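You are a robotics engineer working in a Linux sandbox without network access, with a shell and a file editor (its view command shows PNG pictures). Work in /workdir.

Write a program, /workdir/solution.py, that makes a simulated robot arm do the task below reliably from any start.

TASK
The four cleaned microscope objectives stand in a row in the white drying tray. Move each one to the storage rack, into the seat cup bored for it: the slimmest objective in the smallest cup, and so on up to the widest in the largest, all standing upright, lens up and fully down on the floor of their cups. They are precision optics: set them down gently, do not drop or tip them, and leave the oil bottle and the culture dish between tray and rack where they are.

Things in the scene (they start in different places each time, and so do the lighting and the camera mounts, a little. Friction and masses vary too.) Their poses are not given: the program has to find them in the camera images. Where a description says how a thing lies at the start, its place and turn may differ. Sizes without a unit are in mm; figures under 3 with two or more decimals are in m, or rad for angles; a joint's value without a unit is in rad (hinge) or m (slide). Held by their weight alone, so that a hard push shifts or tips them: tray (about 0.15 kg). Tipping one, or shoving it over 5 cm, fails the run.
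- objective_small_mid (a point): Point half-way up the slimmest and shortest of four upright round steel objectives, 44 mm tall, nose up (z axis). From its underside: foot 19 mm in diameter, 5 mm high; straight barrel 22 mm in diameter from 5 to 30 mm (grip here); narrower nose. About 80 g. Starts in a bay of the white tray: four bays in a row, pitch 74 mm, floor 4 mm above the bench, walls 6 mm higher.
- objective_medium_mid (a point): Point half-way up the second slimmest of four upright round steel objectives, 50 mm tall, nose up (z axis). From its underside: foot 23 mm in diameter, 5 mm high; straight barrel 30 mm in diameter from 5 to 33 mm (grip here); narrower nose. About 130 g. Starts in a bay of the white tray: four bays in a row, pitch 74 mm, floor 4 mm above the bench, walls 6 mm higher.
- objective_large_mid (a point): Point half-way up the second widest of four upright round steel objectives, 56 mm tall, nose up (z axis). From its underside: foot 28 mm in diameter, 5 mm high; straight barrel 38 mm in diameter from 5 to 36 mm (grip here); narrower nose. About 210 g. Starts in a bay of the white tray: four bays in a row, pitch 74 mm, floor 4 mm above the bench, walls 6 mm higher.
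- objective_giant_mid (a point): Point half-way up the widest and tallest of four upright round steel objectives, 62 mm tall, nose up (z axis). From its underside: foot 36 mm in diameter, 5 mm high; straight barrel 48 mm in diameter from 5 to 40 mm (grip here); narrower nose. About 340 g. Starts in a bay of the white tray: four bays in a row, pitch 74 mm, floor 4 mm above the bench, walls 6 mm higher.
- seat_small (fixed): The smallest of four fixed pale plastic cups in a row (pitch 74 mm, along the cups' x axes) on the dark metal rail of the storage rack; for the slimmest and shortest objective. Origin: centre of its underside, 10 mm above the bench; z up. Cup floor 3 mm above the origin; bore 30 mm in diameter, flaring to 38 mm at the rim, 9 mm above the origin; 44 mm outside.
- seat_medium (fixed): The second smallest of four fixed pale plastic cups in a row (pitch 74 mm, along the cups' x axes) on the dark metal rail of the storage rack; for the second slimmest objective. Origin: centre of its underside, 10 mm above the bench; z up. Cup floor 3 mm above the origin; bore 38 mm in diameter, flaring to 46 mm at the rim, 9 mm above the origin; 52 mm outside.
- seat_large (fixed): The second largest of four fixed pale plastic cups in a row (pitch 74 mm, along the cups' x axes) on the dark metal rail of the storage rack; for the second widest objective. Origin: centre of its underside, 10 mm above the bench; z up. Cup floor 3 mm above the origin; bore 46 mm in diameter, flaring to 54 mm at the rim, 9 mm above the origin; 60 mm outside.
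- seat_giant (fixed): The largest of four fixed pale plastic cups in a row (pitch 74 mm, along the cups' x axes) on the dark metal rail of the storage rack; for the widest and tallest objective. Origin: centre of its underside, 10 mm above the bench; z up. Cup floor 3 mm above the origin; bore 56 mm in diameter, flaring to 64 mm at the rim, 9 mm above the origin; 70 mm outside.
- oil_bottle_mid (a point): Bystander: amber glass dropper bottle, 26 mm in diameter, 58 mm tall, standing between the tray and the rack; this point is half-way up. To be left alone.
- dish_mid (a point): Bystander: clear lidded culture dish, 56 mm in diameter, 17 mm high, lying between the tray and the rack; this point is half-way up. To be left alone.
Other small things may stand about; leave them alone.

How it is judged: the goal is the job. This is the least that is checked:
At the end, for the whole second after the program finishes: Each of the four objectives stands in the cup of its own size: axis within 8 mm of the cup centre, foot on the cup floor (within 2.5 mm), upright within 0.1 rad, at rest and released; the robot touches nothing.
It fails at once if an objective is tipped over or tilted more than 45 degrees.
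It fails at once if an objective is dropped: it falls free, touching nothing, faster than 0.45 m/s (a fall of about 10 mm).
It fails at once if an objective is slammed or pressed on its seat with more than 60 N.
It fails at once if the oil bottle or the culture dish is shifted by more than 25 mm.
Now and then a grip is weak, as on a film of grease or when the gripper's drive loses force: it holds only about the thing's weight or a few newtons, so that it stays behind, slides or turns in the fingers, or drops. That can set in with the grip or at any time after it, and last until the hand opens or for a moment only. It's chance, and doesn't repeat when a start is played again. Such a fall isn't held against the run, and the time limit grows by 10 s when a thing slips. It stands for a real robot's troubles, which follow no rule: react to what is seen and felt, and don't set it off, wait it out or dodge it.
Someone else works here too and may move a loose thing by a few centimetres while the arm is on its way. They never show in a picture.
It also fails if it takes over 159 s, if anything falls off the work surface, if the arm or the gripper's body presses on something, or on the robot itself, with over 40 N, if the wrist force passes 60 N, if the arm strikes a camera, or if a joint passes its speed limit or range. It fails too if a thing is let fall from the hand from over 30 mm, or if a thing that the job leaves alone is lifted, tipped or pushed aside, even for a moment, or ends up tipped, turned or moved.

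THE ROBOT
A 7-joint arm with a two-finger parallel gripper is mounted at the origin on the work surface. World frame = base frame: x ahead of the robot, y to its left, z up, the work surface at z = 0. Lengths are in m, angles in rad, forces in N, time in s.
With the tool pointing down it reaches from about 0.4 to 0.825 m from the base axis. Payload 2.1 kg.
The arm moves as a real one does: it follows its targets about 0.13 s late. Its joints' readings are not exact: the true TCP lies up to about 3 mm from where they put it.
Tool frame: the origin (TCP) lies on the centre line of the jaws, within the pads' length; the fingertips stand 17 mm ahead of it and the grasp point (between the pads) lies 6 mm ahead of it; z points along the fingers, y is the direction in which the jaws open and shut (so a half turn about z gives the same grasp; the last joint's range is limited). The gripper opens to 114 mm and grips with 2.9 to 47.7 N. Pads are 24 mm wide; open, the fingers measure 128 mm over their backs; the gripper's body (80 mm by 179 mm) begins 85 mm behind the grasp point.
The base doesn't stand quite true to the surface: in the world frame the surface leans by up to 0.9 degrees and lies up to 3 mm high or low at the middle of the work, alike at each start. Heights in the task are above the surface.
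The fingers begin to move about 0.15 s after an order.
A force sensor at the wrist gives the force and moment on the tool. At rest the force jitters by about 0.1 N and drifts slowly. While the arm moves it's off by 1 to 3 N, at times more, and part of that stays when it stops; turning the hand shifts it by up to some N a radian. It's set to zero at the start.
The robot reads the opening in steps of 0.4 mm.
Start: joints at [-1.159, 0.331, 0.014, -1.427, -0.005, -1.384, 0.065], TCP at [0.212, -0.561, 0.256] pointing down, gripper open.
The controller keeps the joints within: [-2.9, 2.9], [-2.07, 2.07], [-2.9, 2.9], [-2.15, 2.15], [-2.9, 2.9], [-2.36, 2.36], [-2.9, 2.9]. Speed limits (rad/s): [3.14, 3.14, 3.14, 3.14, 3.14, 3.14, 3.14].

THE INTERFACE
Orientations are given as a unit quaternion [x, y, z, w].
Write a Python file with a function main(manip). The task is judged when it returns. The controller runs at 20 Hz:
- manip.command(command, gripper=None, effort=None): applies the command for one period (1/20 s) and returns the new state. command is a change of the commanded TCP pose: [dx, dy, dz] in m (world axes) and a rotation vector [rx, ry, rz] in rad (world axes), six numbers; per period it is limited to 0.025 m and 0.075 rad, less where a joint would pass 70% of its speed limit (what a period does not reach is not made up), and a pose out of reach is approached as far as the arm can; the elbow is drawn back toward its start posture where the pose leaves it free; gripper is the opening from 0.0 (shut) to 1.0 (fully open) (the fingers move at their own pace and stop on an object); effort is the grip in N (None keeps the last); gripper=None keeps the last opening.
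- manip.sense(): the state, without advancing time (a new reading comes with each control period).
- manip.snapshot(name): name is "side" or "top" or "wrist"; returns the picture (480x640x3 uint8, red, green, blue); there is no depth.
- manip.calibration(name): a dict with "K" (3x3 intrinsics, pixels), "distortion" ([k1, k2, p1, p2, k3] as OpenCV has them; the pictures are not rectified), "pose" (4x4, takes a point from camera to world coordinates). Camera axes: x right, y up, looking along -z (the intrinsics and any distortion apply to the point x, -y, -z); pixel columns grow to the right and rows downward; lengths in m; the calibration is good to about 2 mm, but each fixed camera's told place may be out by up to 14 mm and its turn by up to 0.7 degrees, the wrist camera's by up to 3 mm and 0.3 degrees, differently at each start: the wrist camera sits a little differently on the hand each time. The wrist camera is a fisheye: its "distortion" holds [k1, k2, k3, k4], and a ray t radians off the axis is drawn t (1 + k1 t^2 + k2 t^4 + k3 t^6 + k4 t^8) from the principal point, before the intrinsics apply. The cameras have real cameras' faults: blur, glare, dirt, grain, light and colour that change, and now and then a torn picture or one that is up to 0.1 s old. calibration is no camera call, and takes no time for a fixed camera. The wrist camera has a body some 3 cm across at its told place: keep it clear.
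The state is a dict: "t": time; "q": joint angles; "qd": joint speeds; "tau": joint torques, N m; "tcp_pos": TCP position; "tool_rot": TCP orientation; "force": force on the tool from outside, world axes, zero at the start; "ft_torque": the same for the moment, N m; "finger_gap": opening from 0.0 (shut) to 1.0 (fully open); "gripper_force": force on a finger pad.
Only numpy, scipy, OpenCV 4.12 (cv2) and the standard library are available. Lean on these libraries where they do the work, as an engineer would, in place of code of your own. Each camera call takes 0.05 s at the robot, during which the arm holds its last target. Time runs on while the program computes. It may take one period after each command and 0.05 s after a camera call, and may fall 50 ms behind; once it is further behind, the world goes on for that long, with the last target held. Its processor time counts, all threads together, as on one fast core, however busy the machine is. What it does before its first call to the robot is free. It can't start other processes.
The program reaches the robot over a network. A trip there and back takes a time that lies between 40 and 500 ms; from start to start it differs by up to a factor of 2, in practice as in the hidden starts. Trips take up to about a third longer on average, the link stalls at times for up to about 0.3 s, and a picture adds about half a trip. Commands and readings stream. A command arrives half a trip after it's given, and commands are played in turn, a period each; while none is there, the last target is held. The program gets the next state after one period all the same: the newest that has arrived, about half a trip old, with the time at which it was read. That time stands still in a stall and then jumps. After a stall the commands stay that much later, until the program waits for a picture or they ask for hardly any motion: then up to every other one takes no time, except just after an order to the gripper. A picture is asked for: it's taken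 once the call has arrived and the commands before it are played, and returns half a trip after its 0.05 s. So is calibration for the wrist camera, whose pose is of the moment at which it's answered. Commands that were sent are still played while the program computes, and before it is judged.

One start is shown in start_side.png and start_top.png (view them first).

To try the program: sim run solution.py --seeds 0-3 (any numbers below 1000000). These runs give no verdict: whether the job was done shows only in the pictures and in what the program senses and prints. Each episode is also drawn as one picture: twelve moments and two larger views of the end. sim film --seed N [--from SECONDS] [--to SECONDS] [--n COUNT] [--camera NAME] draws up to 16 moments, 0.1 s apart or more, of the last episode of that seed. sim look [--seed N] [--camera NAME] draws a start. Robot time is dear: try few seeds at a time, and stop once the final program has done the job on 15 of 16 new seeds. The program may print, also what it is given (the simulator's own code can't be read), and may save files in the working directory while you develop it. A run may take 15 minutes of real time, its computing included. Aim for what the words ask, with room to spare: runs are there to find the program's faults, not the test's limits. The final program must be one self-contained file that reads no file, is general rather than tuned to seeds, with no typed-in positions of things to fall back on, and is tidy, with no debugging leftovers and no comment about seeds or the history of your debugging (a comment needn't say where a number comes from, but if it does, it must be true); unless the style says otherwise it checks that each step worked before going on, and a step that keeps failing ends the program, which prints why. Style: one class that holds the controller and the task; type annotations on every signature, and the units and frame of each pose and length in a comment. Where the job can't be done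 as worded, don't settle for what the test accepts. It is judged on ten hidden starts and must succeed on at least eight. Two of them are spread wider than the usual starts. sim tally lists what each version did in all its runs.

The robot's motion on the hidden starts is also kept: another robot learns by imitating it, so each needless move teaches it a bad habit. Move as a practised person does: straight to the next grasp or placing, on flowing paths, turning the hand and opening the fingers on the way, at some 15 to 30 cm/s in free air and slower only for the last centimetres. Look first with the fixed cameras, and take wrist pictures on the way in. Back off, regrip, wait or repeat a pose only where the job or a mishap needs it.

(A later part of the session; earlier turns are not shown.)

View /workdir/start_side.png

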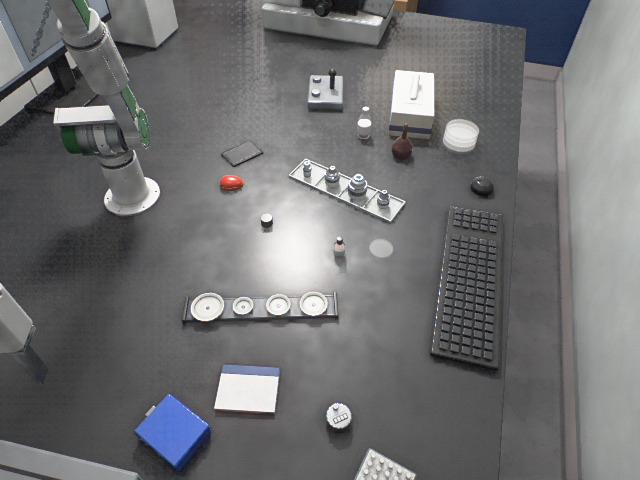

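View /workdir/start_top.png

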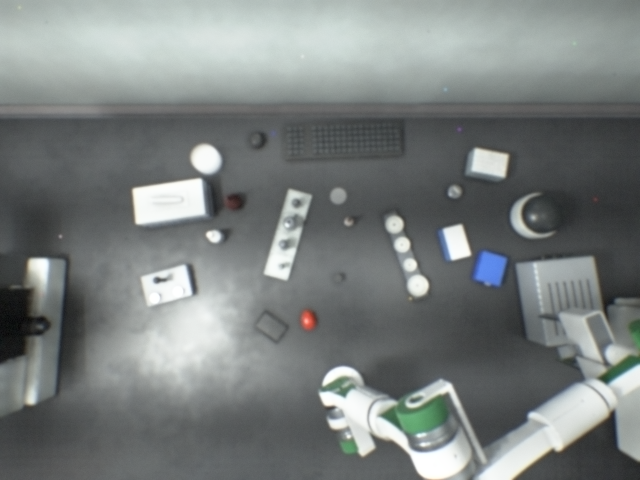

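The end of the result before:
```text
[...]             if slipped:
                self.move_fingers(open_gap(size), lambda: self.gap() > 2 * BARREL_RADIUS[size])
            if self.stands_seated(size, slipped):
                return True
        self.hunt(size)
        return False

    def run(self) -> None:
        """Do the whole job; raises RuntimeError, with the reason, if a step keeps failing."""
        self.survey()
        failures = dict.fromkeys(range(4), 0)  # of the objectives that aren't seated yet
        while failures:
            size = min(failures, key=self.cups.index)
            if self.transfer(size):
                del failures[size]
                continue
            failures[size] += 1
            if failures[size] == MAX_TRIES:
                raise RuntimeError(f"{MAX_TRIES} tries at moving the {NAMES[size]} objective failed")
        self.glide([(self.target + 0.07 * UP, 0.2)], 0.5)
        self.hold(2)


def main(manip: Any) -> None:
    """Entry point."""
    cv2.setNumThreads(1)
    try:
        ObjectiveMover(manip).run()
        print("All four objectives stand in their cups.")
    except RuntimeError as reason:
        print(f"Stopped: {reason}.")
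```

```bash
cd /workdir; PYTHONPATH=dev python3 - <<'E'
from ed import *
rep('''        aim = foot - turn(yaw) @ (0, self.foot[1], 0)  # the last grip showed where the camera sees the jaws meet
''','''        # The last grip showed how far to one side the camera sees the jaws meet.
        aim = foot - turn(yaw) @ (0, np.clip(self.foot[1], -0.004, 0.004), 0)
''')
rep('''        self.target += max(1 / self.looks, 0.5) * (after - self.target)
''','''        offset = after - self.target
        swaying = self.looks > 1 and np.linalg.norm(offset[:3]) < 0.008  # a small offset is partly sway
        self.target += offset / 2 if swaying else offset
''')
rep('"""Where the hand is."""','"""Where the hand is (m and rad, world)."""')
rep('''in a wide field about centre."""''','''in a wide field about centre (m, world)."""''')
rep("The foot (m, world) of an objective that stands upright anywhere in","The foot (m, world) of an objective that stands upright in")
save()
E
awk 'length>120' solution.py; md5sum solution.py
cat > dev/fin.sh <<'E'
sim run solution.py --seeds $1 | tee data/fin_$1.txt | grep -v -E 'drawn|printed' | sed 's/peaks.*limit)//'
python3 - <<P
import re,cv2,numpy as np
F=re.findall(r'picture: (\S+)',open('data/fin_$1.txt').read());R=[]
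for f in F:
    I=cv2.imread(f);z=lambda a:cv2.resize(a[30:200,60:240],(476,450),interpolation=cv2.INTER_CUBIC)
    R.append(np.hstack([z(I[:225,:300]),z(I[450:675,900:]),I[675:,120:480],cv2.resize(I[765:1015,770:1070],(540,450))]))
cv2.imwrite('pics/a.png',np.vstack(R))
P
E
sh dev/fin.sh 2000-2003
```

View /workdir/pics/a.png

```text
7a6893a002484a5361de7e3ba7bb1508  solution.py
seed 2000: ran (41.74 s, 0.82 s of it while the program computed)
  : {'wrist_N': 18.63, 'joint_speed': 0.2}
    All four objectives stand in their cups.
seed 2001: ran (41.72 s, 0.85 s of it while the program computed)
  : {'wrist_N': 11.2, 'joint_speed': 0.28}
    All four objectives stand in their cups.
seed 2002: ran (51.35 s, 0.86 s of it while the program computed)
  : {'wrist_N': 9.55, 'joint_speed': 0.18}
    The grip on the medium objective gave; taking it again.
    All four objectives stand in their cups.
seed 2003: ran (44.87 s, 0.82 s of it while the program computed)
  : {'wrist_N': 14.22, 'joint_speed': 0.45}
    All four objectives stand in their cups.
4 run
```

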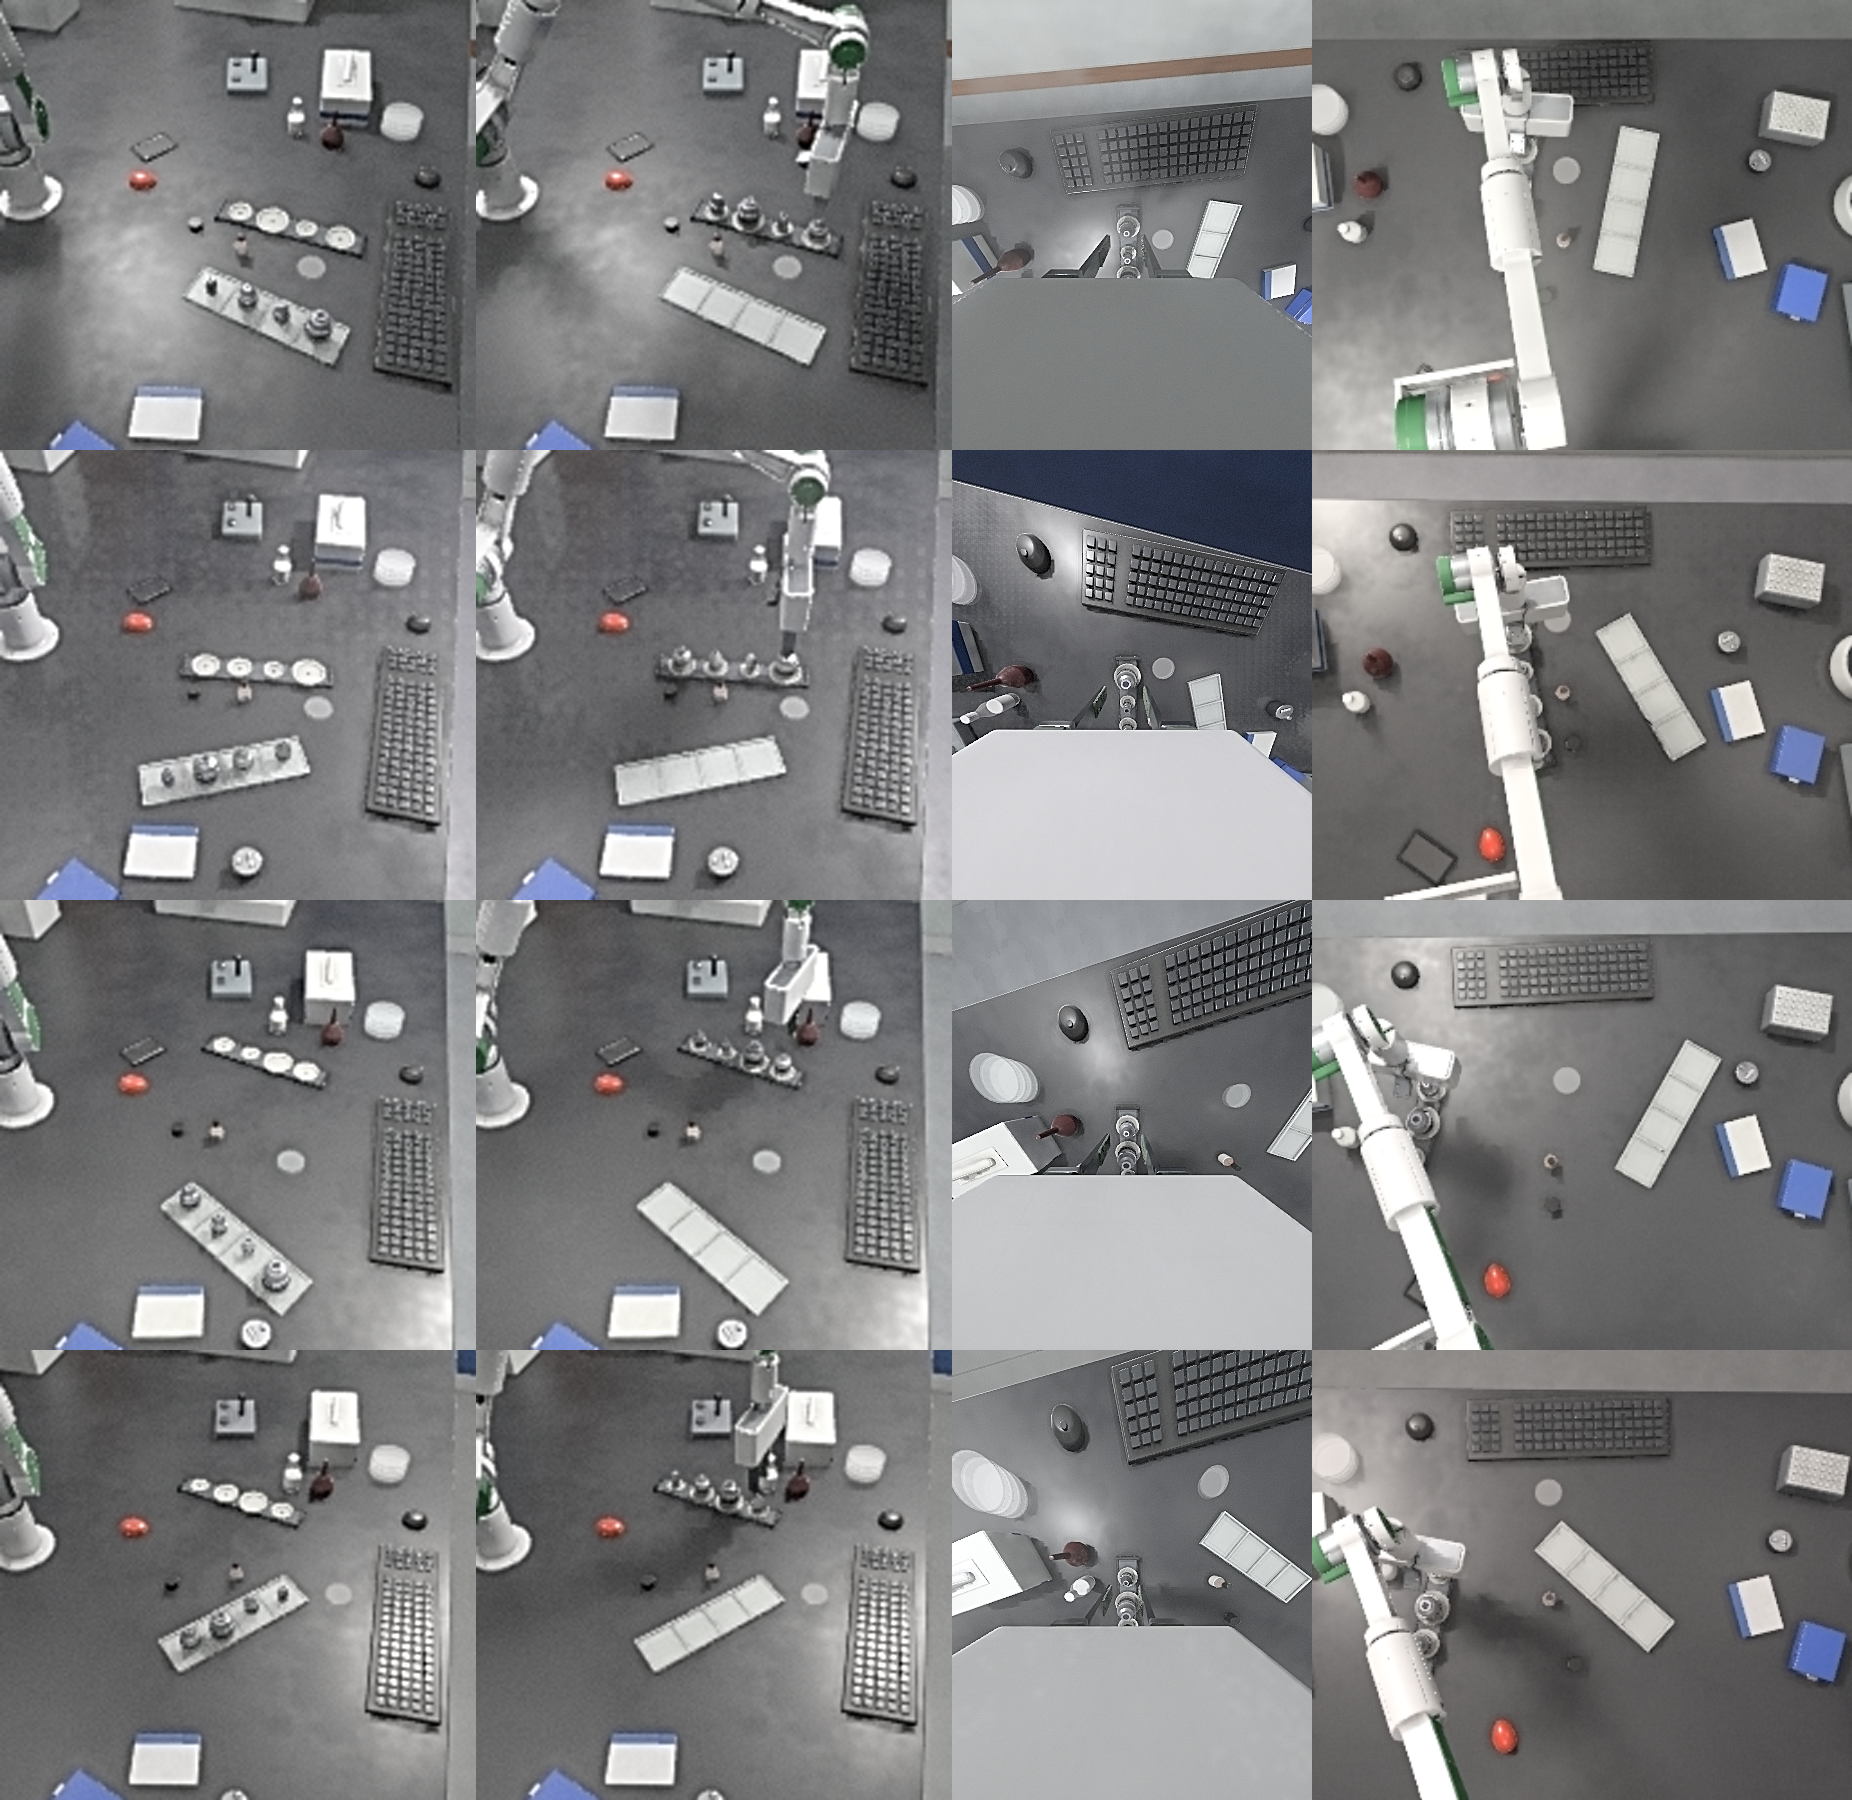

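```bash
cd /workdir; sh dev/fin.sh 2004-2007; f=$(sim film --seed 2002 --from 5.5 --to 11.5 --n 16 --camera wrist | sed 's/.*picture: //'); cp $f pics/b.png
```

View /workdir/pics/a.png

View /workdir/pics/b.png

```text
seed 2004: ran (45.59 s, 0.8 s of it while the program computed)
  : {'wrist_N': 11.47, 'joint_speed': 0.37}
    All four objectives stand in their cups.
seed 2005: ran (40.91 s, 0.91 s of it while the program computed)
  : {'wrist_N': 10.45, 'joint_speed': 0.33}
    All four objectives stand in their cups.
seed 2006: ran (46.7 s, 0.89 s of it while the program computed)
  : {'wrist_N': 9.39, 'joint_speed': 0.22}
    All four objectives stand in their cups.
seed 2007: ran (44.28 s, 0.8 s of it while the program computed)
  : {'wrist_N': 8.09, 'joint_speed': 0.31}
    All four objectives stand in their cups.
4 run
```

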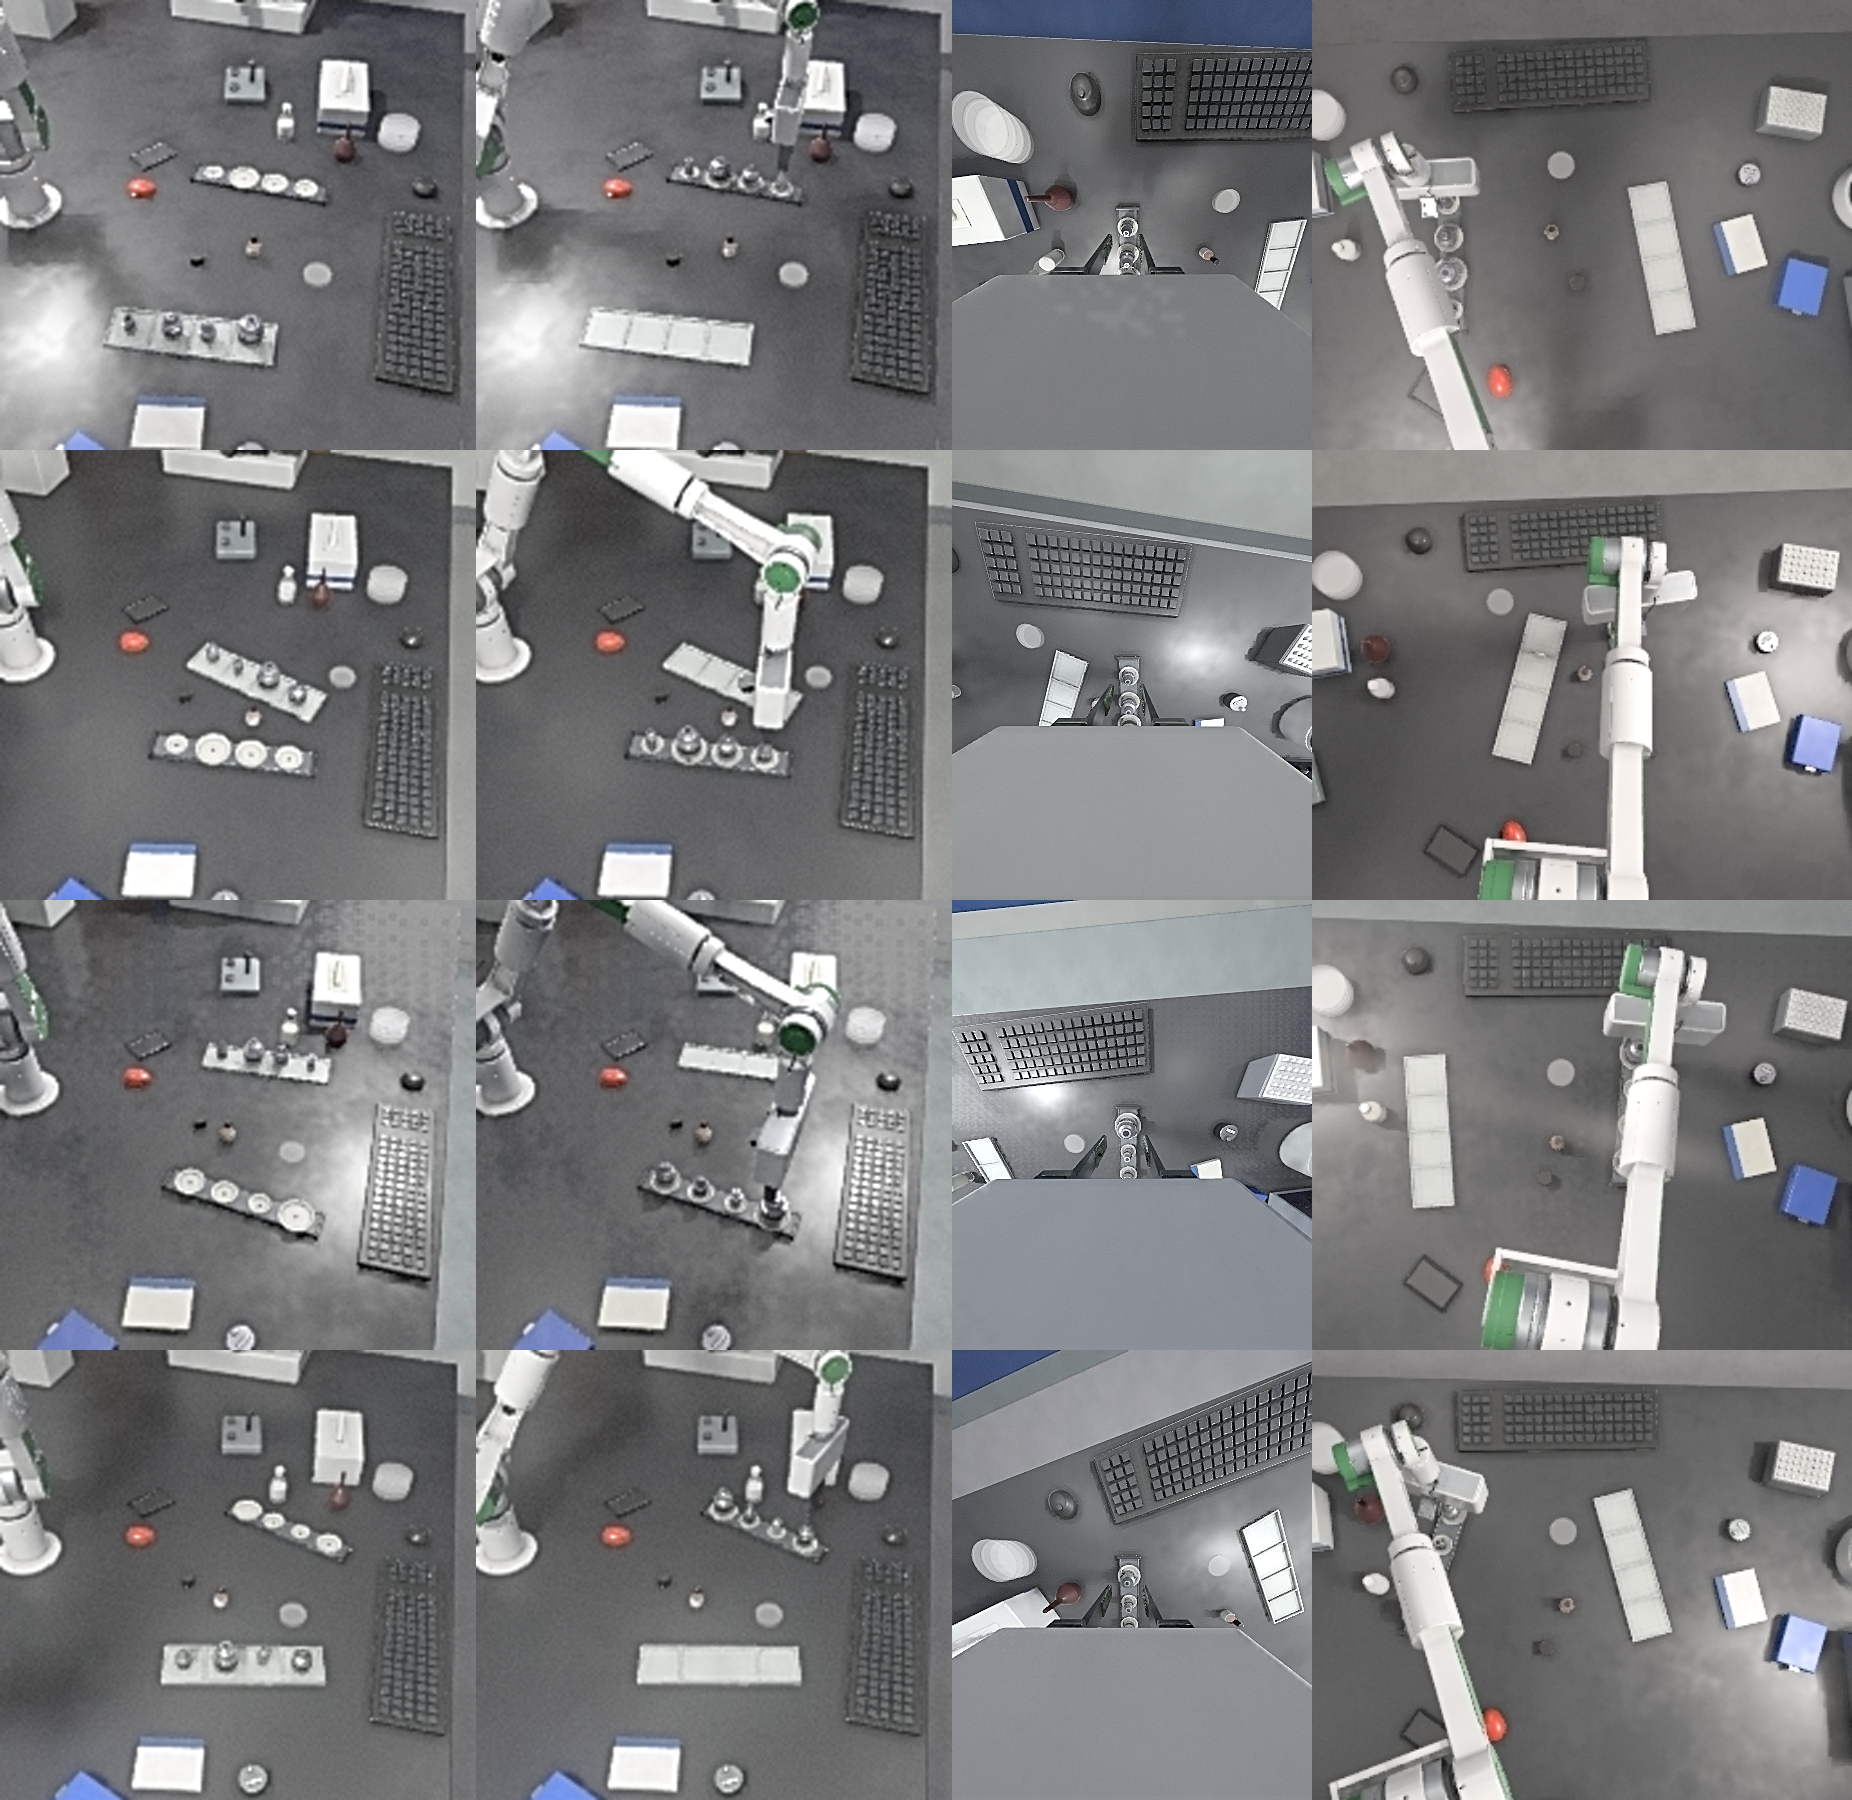

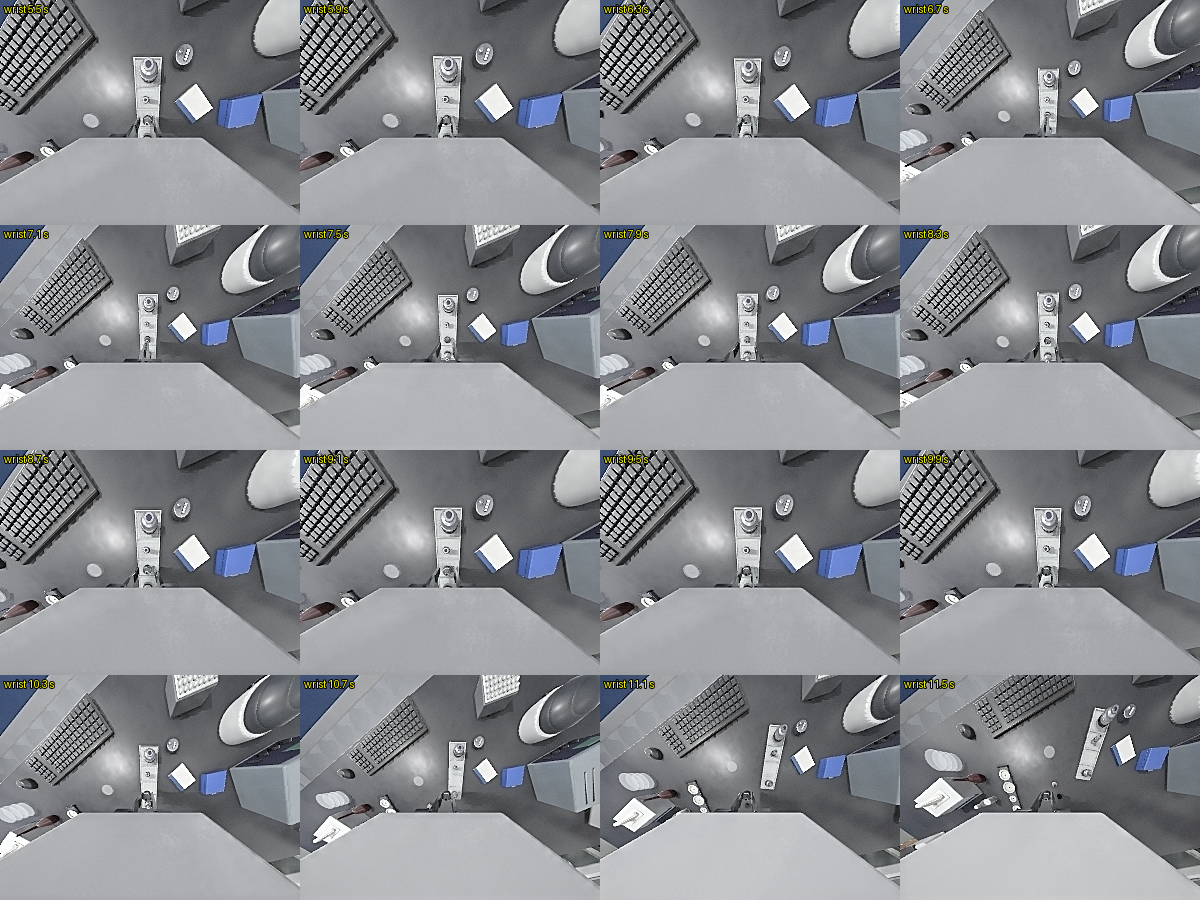

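```bash
cd /workdir; sh dev/fin.sh 2008-2011
```

View /workdir/pics/a.png

```text
seed 2008: ran (49.32 s, 0.9 s of it while the program computed)
  : {'wrist_N': 10.33, 'joint_speed': 0.16}
    The grip on the large objective gave; taking it again.
    All four objectives stand in their cups.
seed 2009: ran (45.51 s, 0.84 s of it while the program computed)
  : {'wrist_N': 9.33, 'joint_speed': 0.24}
    All four objectives stand in their cups.
seed 2010: ran (52.49 s, 0.93 s of it while the program computed)
  : {'wrist_N': 10.26, 'joint_speed': 0.31}
    The grip on the large objective gave; taking it again.
    All four objectives stand in their cups.
seed 2011: ran (39.98 s, 0.81 s of it while the program computed)
  : {'wrist_N': 7.84, 'joint_speed': 0.19}
    All four objectives stand in their cups.
4 run
```

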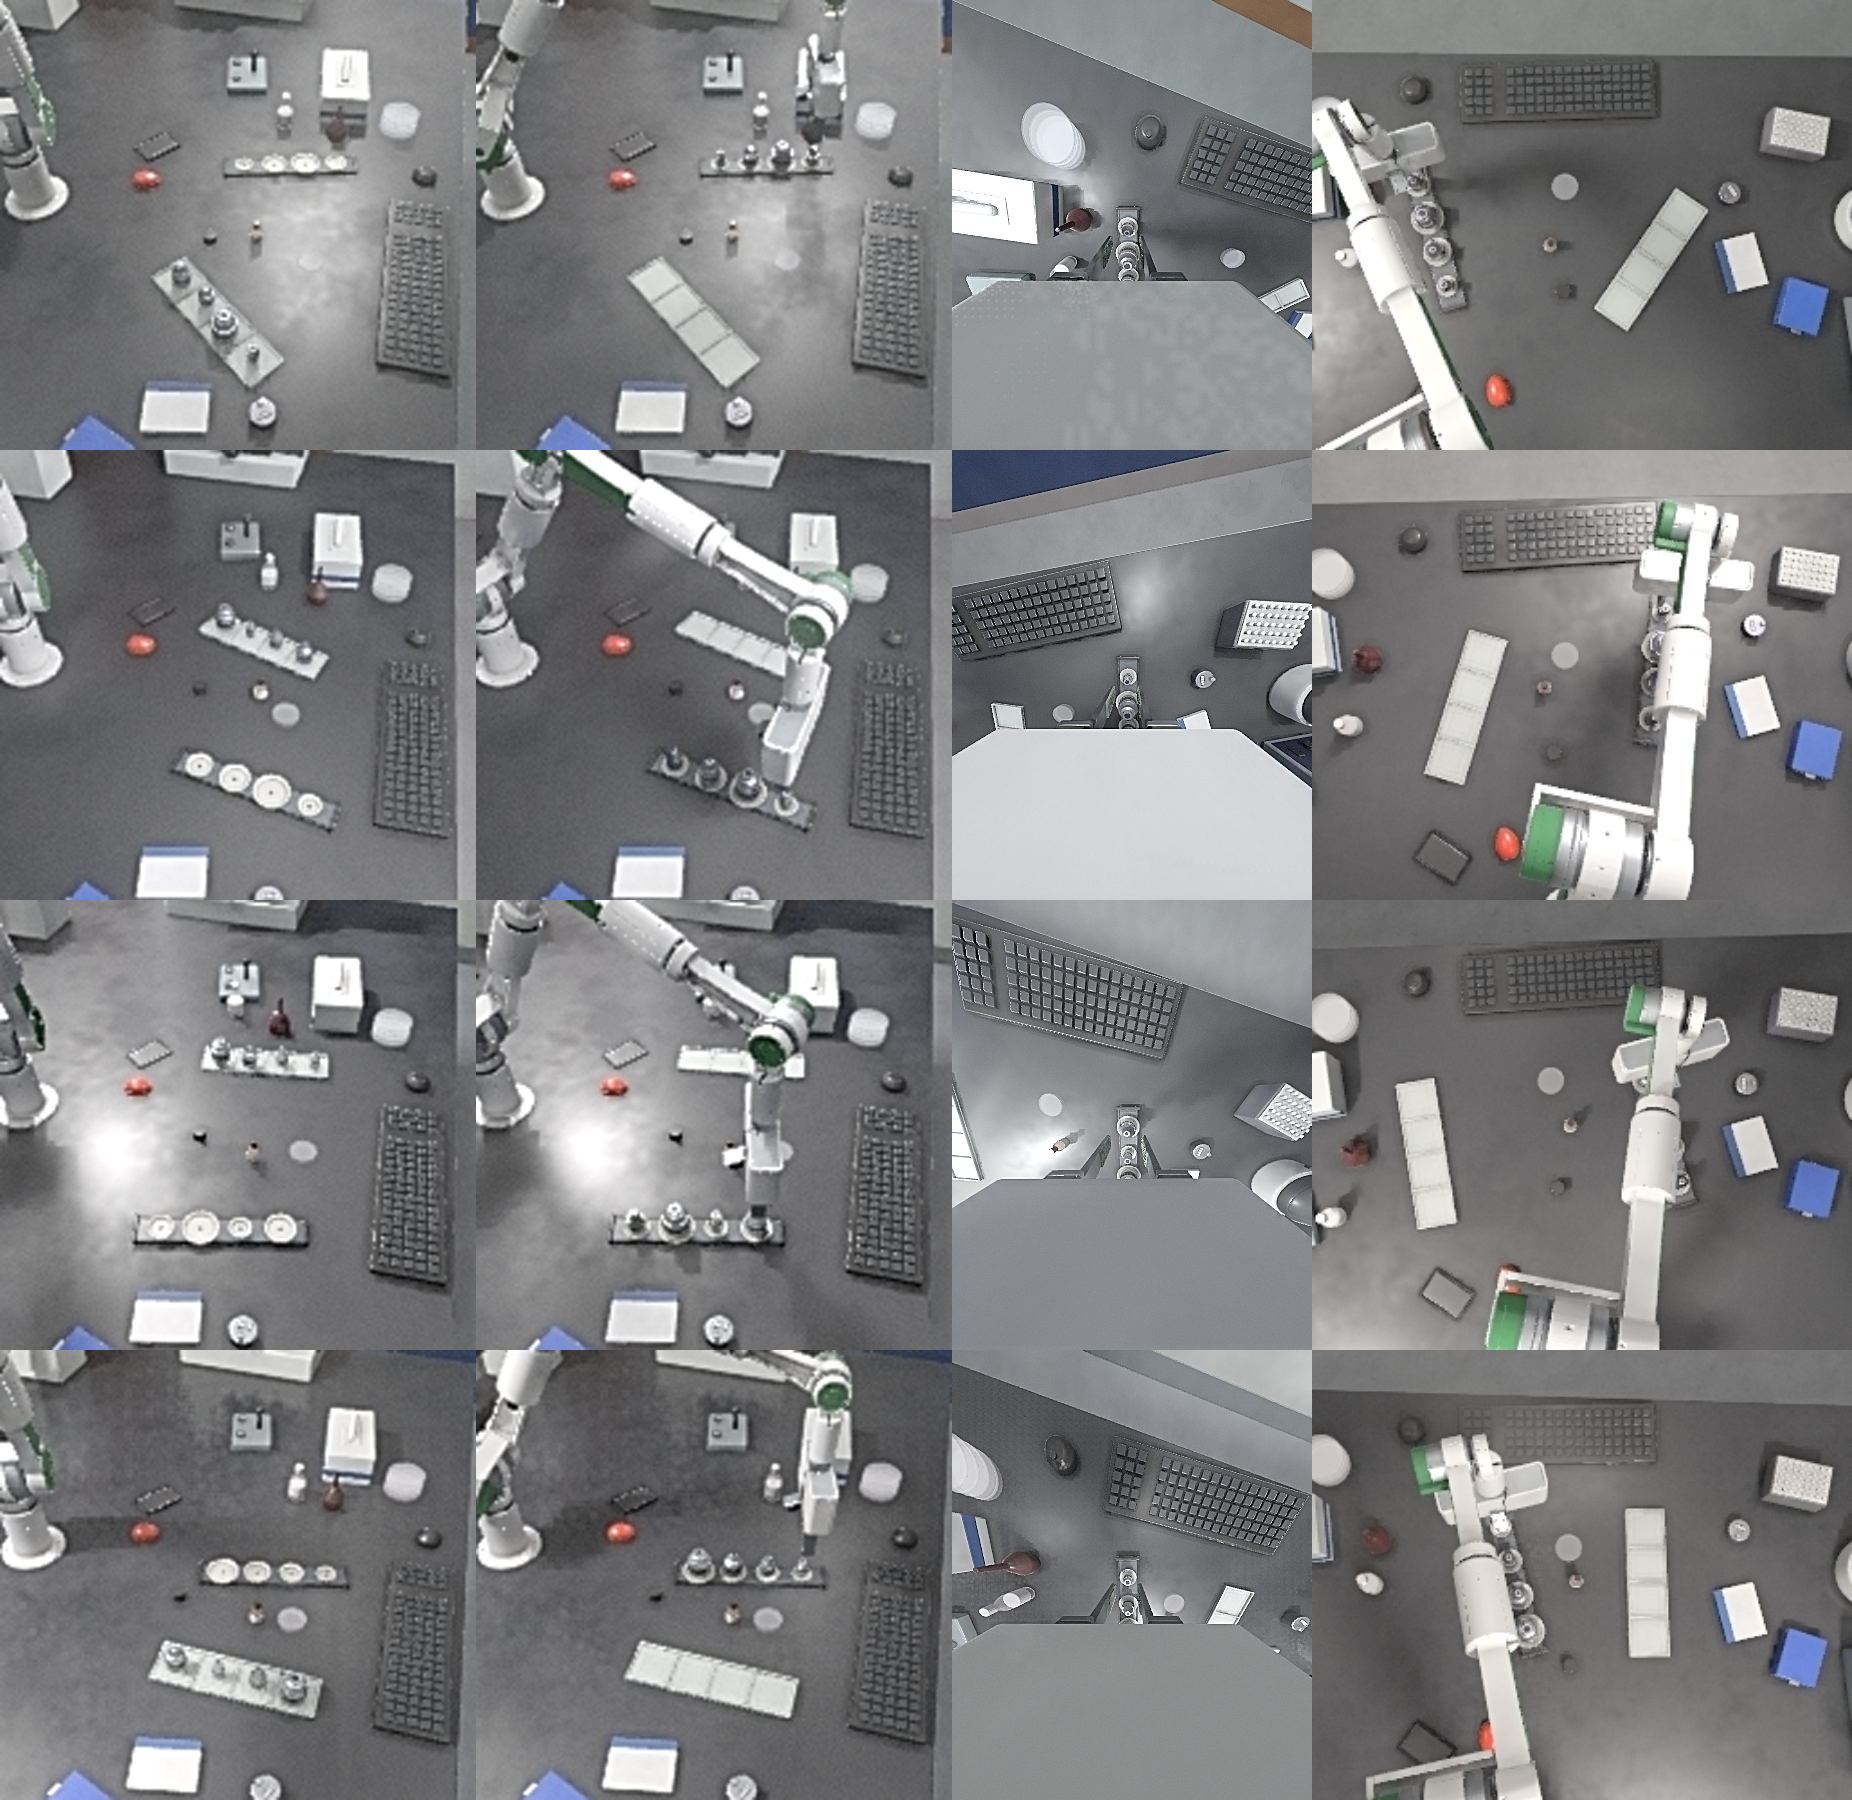

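```bash
cd /workdir; sh dev/fin.sh 2012-2015; md5sum solution.py; sim tally | tail -30; python3 - <<'E'
import ast
t=ast.parse(open('solution.py').read())
print('classes',[n.name for n in ast.walk(t) if isinstance(n,ast.ClassDef)])
print('unannotated',[n.name for n in ast.walk(t) if isinstance(n,ast.FunctionDef) and (n.returns is None or any(a.annotation is None and a.arg!='self' for a in n.args.args))])
E
```

View /workdir/pics/a.png

```text
seed 2012: ran (46.75 s, 0.88 s of it while the program computed)
  : {'wrist_N': 8.13, 'joint_speed': 0.17}
    All four objectives stand in their cups.
seed 2013: ran (47.65 s, 0.92 s of it while the program computed)
  : {'wrist_N': 8.67, 'joint_speed': 0.24}
    The grip on the medium objective gave; taking it again.
    All four objectives stand in their cups.
seed 2014: ran (47.29 s, 0.82 s of it while the program computed)
  : {'wrist_N': 9.68, 'joint_speed': 0.23}
    All four objectives stand in their cups.
seed 2015: ran (43.68 s, 0.84 s of it while the program computed)
  : {'wrist_N': 12.29, 'joint_speed': 0.32}
    All four objectives stand in their cups.
4 run
7a6893a002484a5361de7e3ba7bb1508  solution.py
version 1, dev/probe0.py: 1 runs, on seeds 1; peak wrist force 0 N, highest fall 0 mm, largest shift of a thing to be left alone 0 mm
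version 2, dev/probe1.py: 1 runs, on seeds 1; peak wrist force 1 N, highest fall 0 mm, largest shift of a thing to be left alone 0 mm
version 3, dev/v1.py: 2 runs, on seeds 4-5; peak wrist force 11 N, highest fall 0 mm, largest shift of a thing to be left alone 0 mm
version 4, dev/v1.py: 4 runs, on seeds 8-11; peak wrist force 31 N, highest fall 0 mm, largest shift of a thing to be left alone 0 mm
version 5, dev/traced.py: 4 runs, on seeds 6,13,16,23; peak wrist force 12 N, highest fall 0 mm, largest shift of a thing to be left alone 0 mm
version 6, dev/traced.py: 4 runs, on seeds 100-103; peak wrist force 18 N, highest fall 0 mm, largest shift of a thing to be left alone 0 mm
version 7, dev/staged.py: 1 runs, on seeds 100; peak wrist force 0 N, highest fall 0 mm, largest shift of a thing to be left alone 0 mm
version 8, dev/staged.py: 1 runs, on seeds 100; peak wrist force 11 N, highest fall 0 mm, largest shift of a thing to be left alone 0 mm
version 9, dev/staged.py: 1 runs, on seeds 101; peak wrist force 11 N, highest fall 0 mm, largest shift of a thing to be left alone 0 mm
version 10, solution.py as it stands: 16 runs, on seeds 2000-2015; peak wrist force 19 N, highest fall 0 mm, largest shift of a thing to be left alone 0 mm
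classes ['ObjectiveMover']
unannotated []
```

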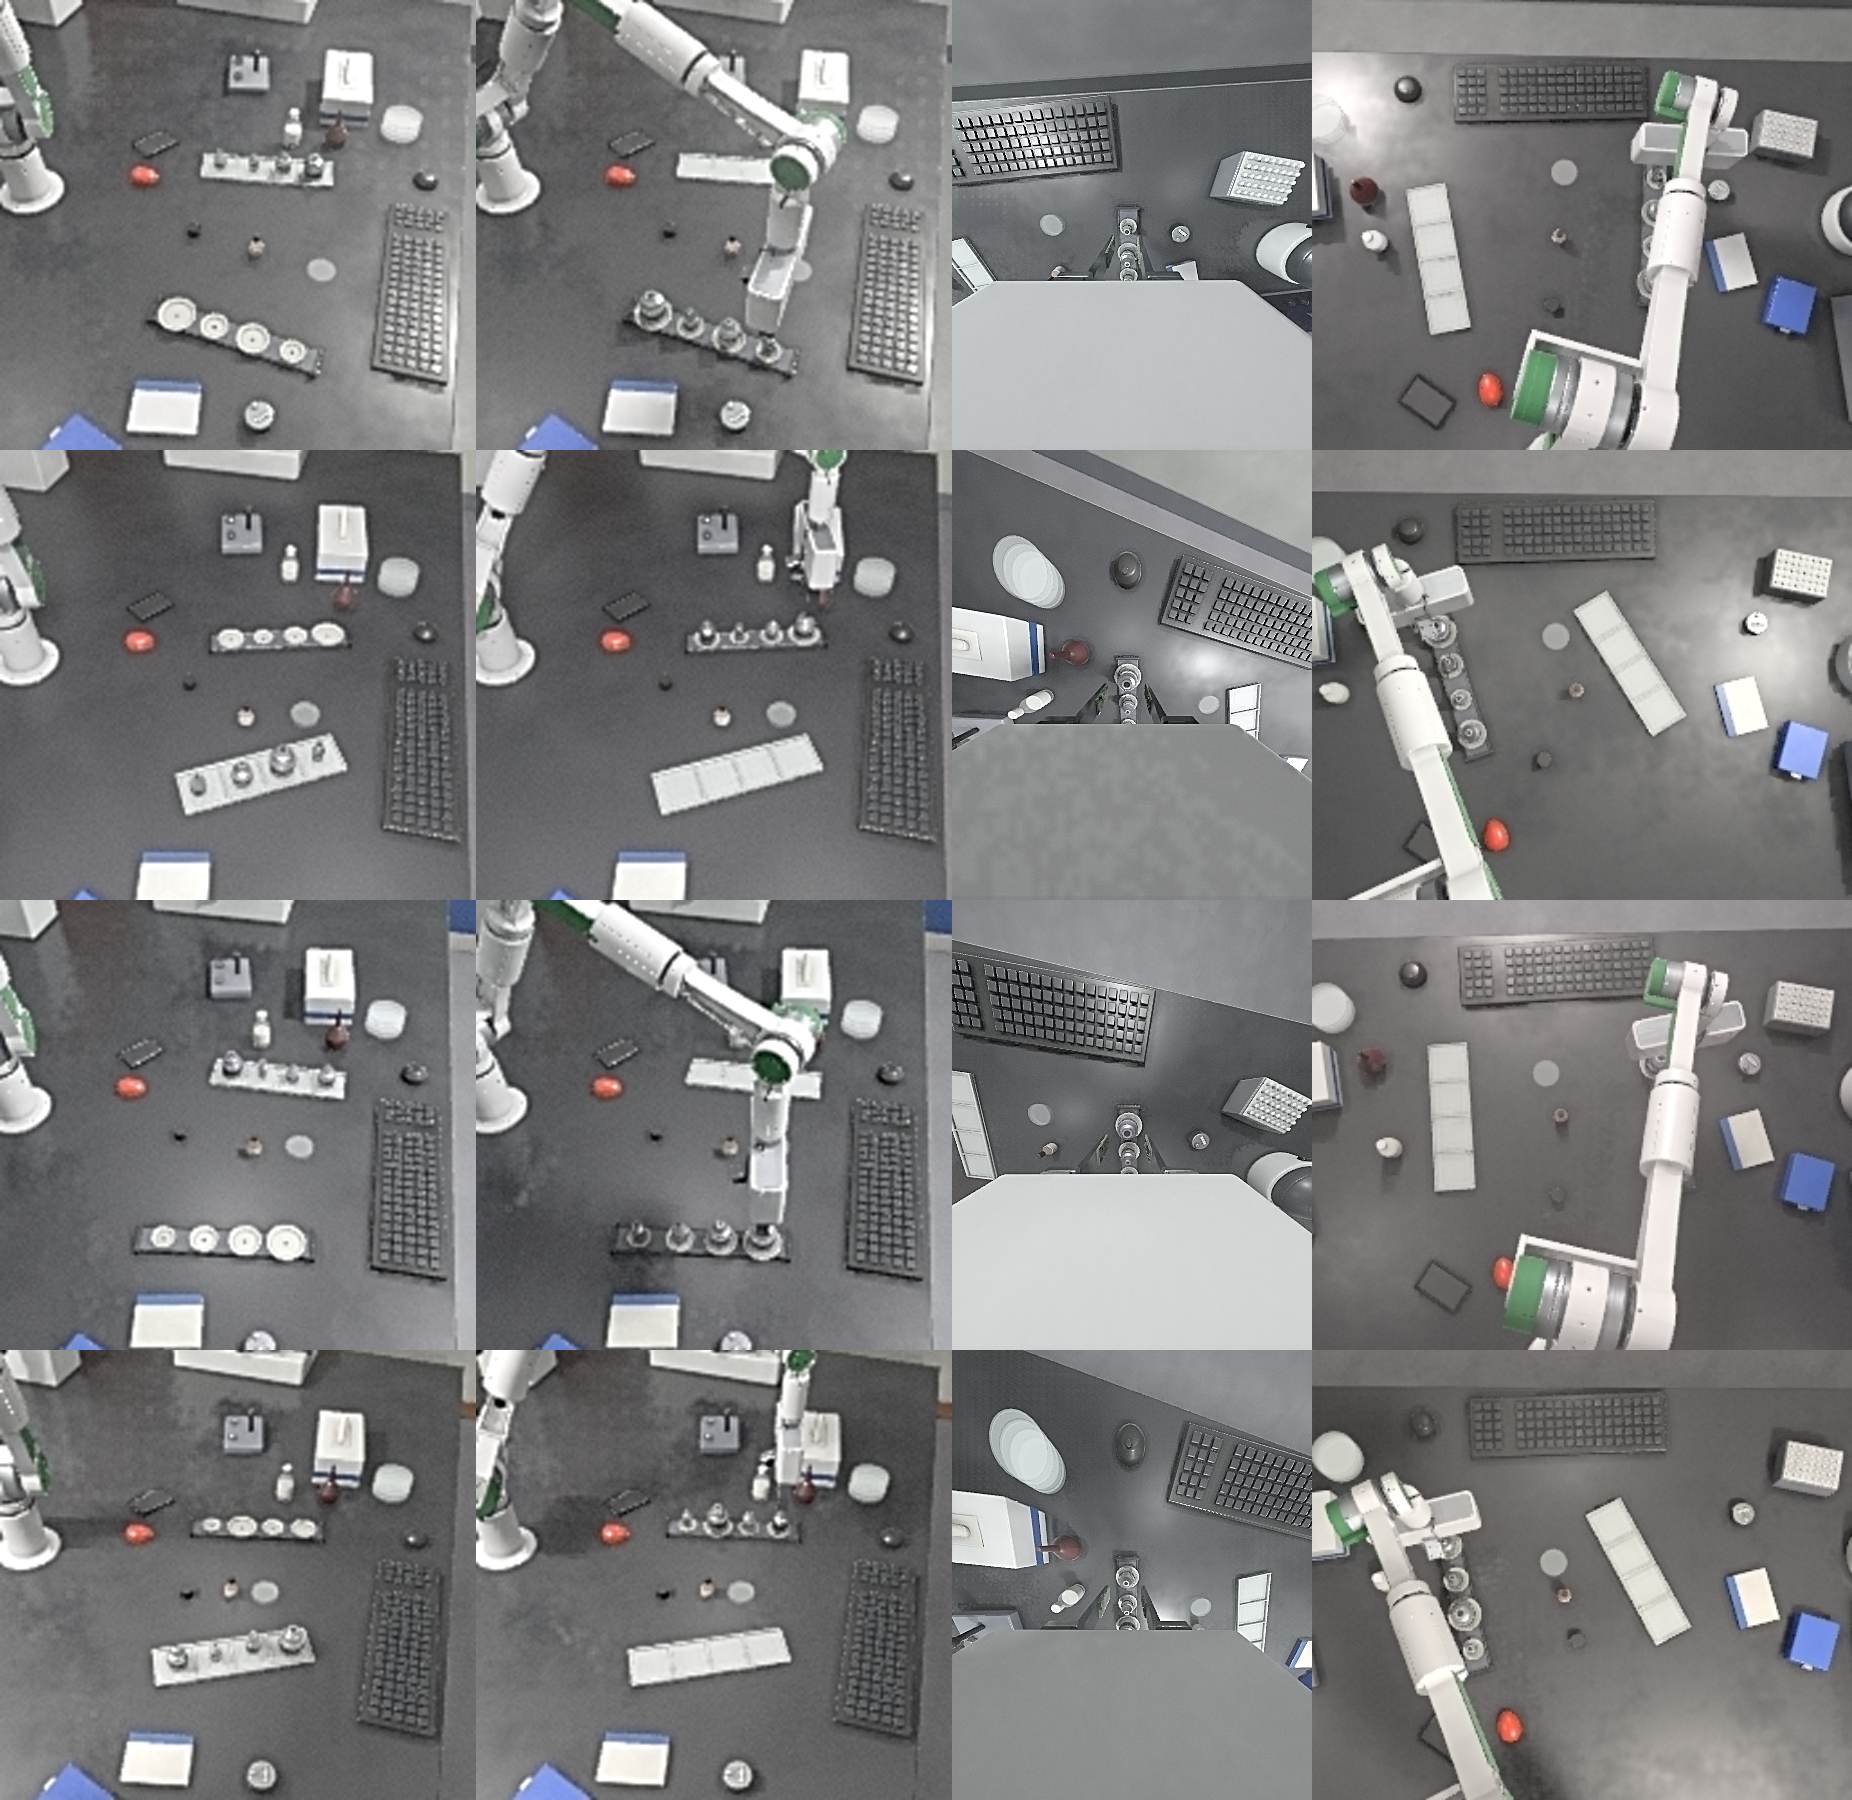

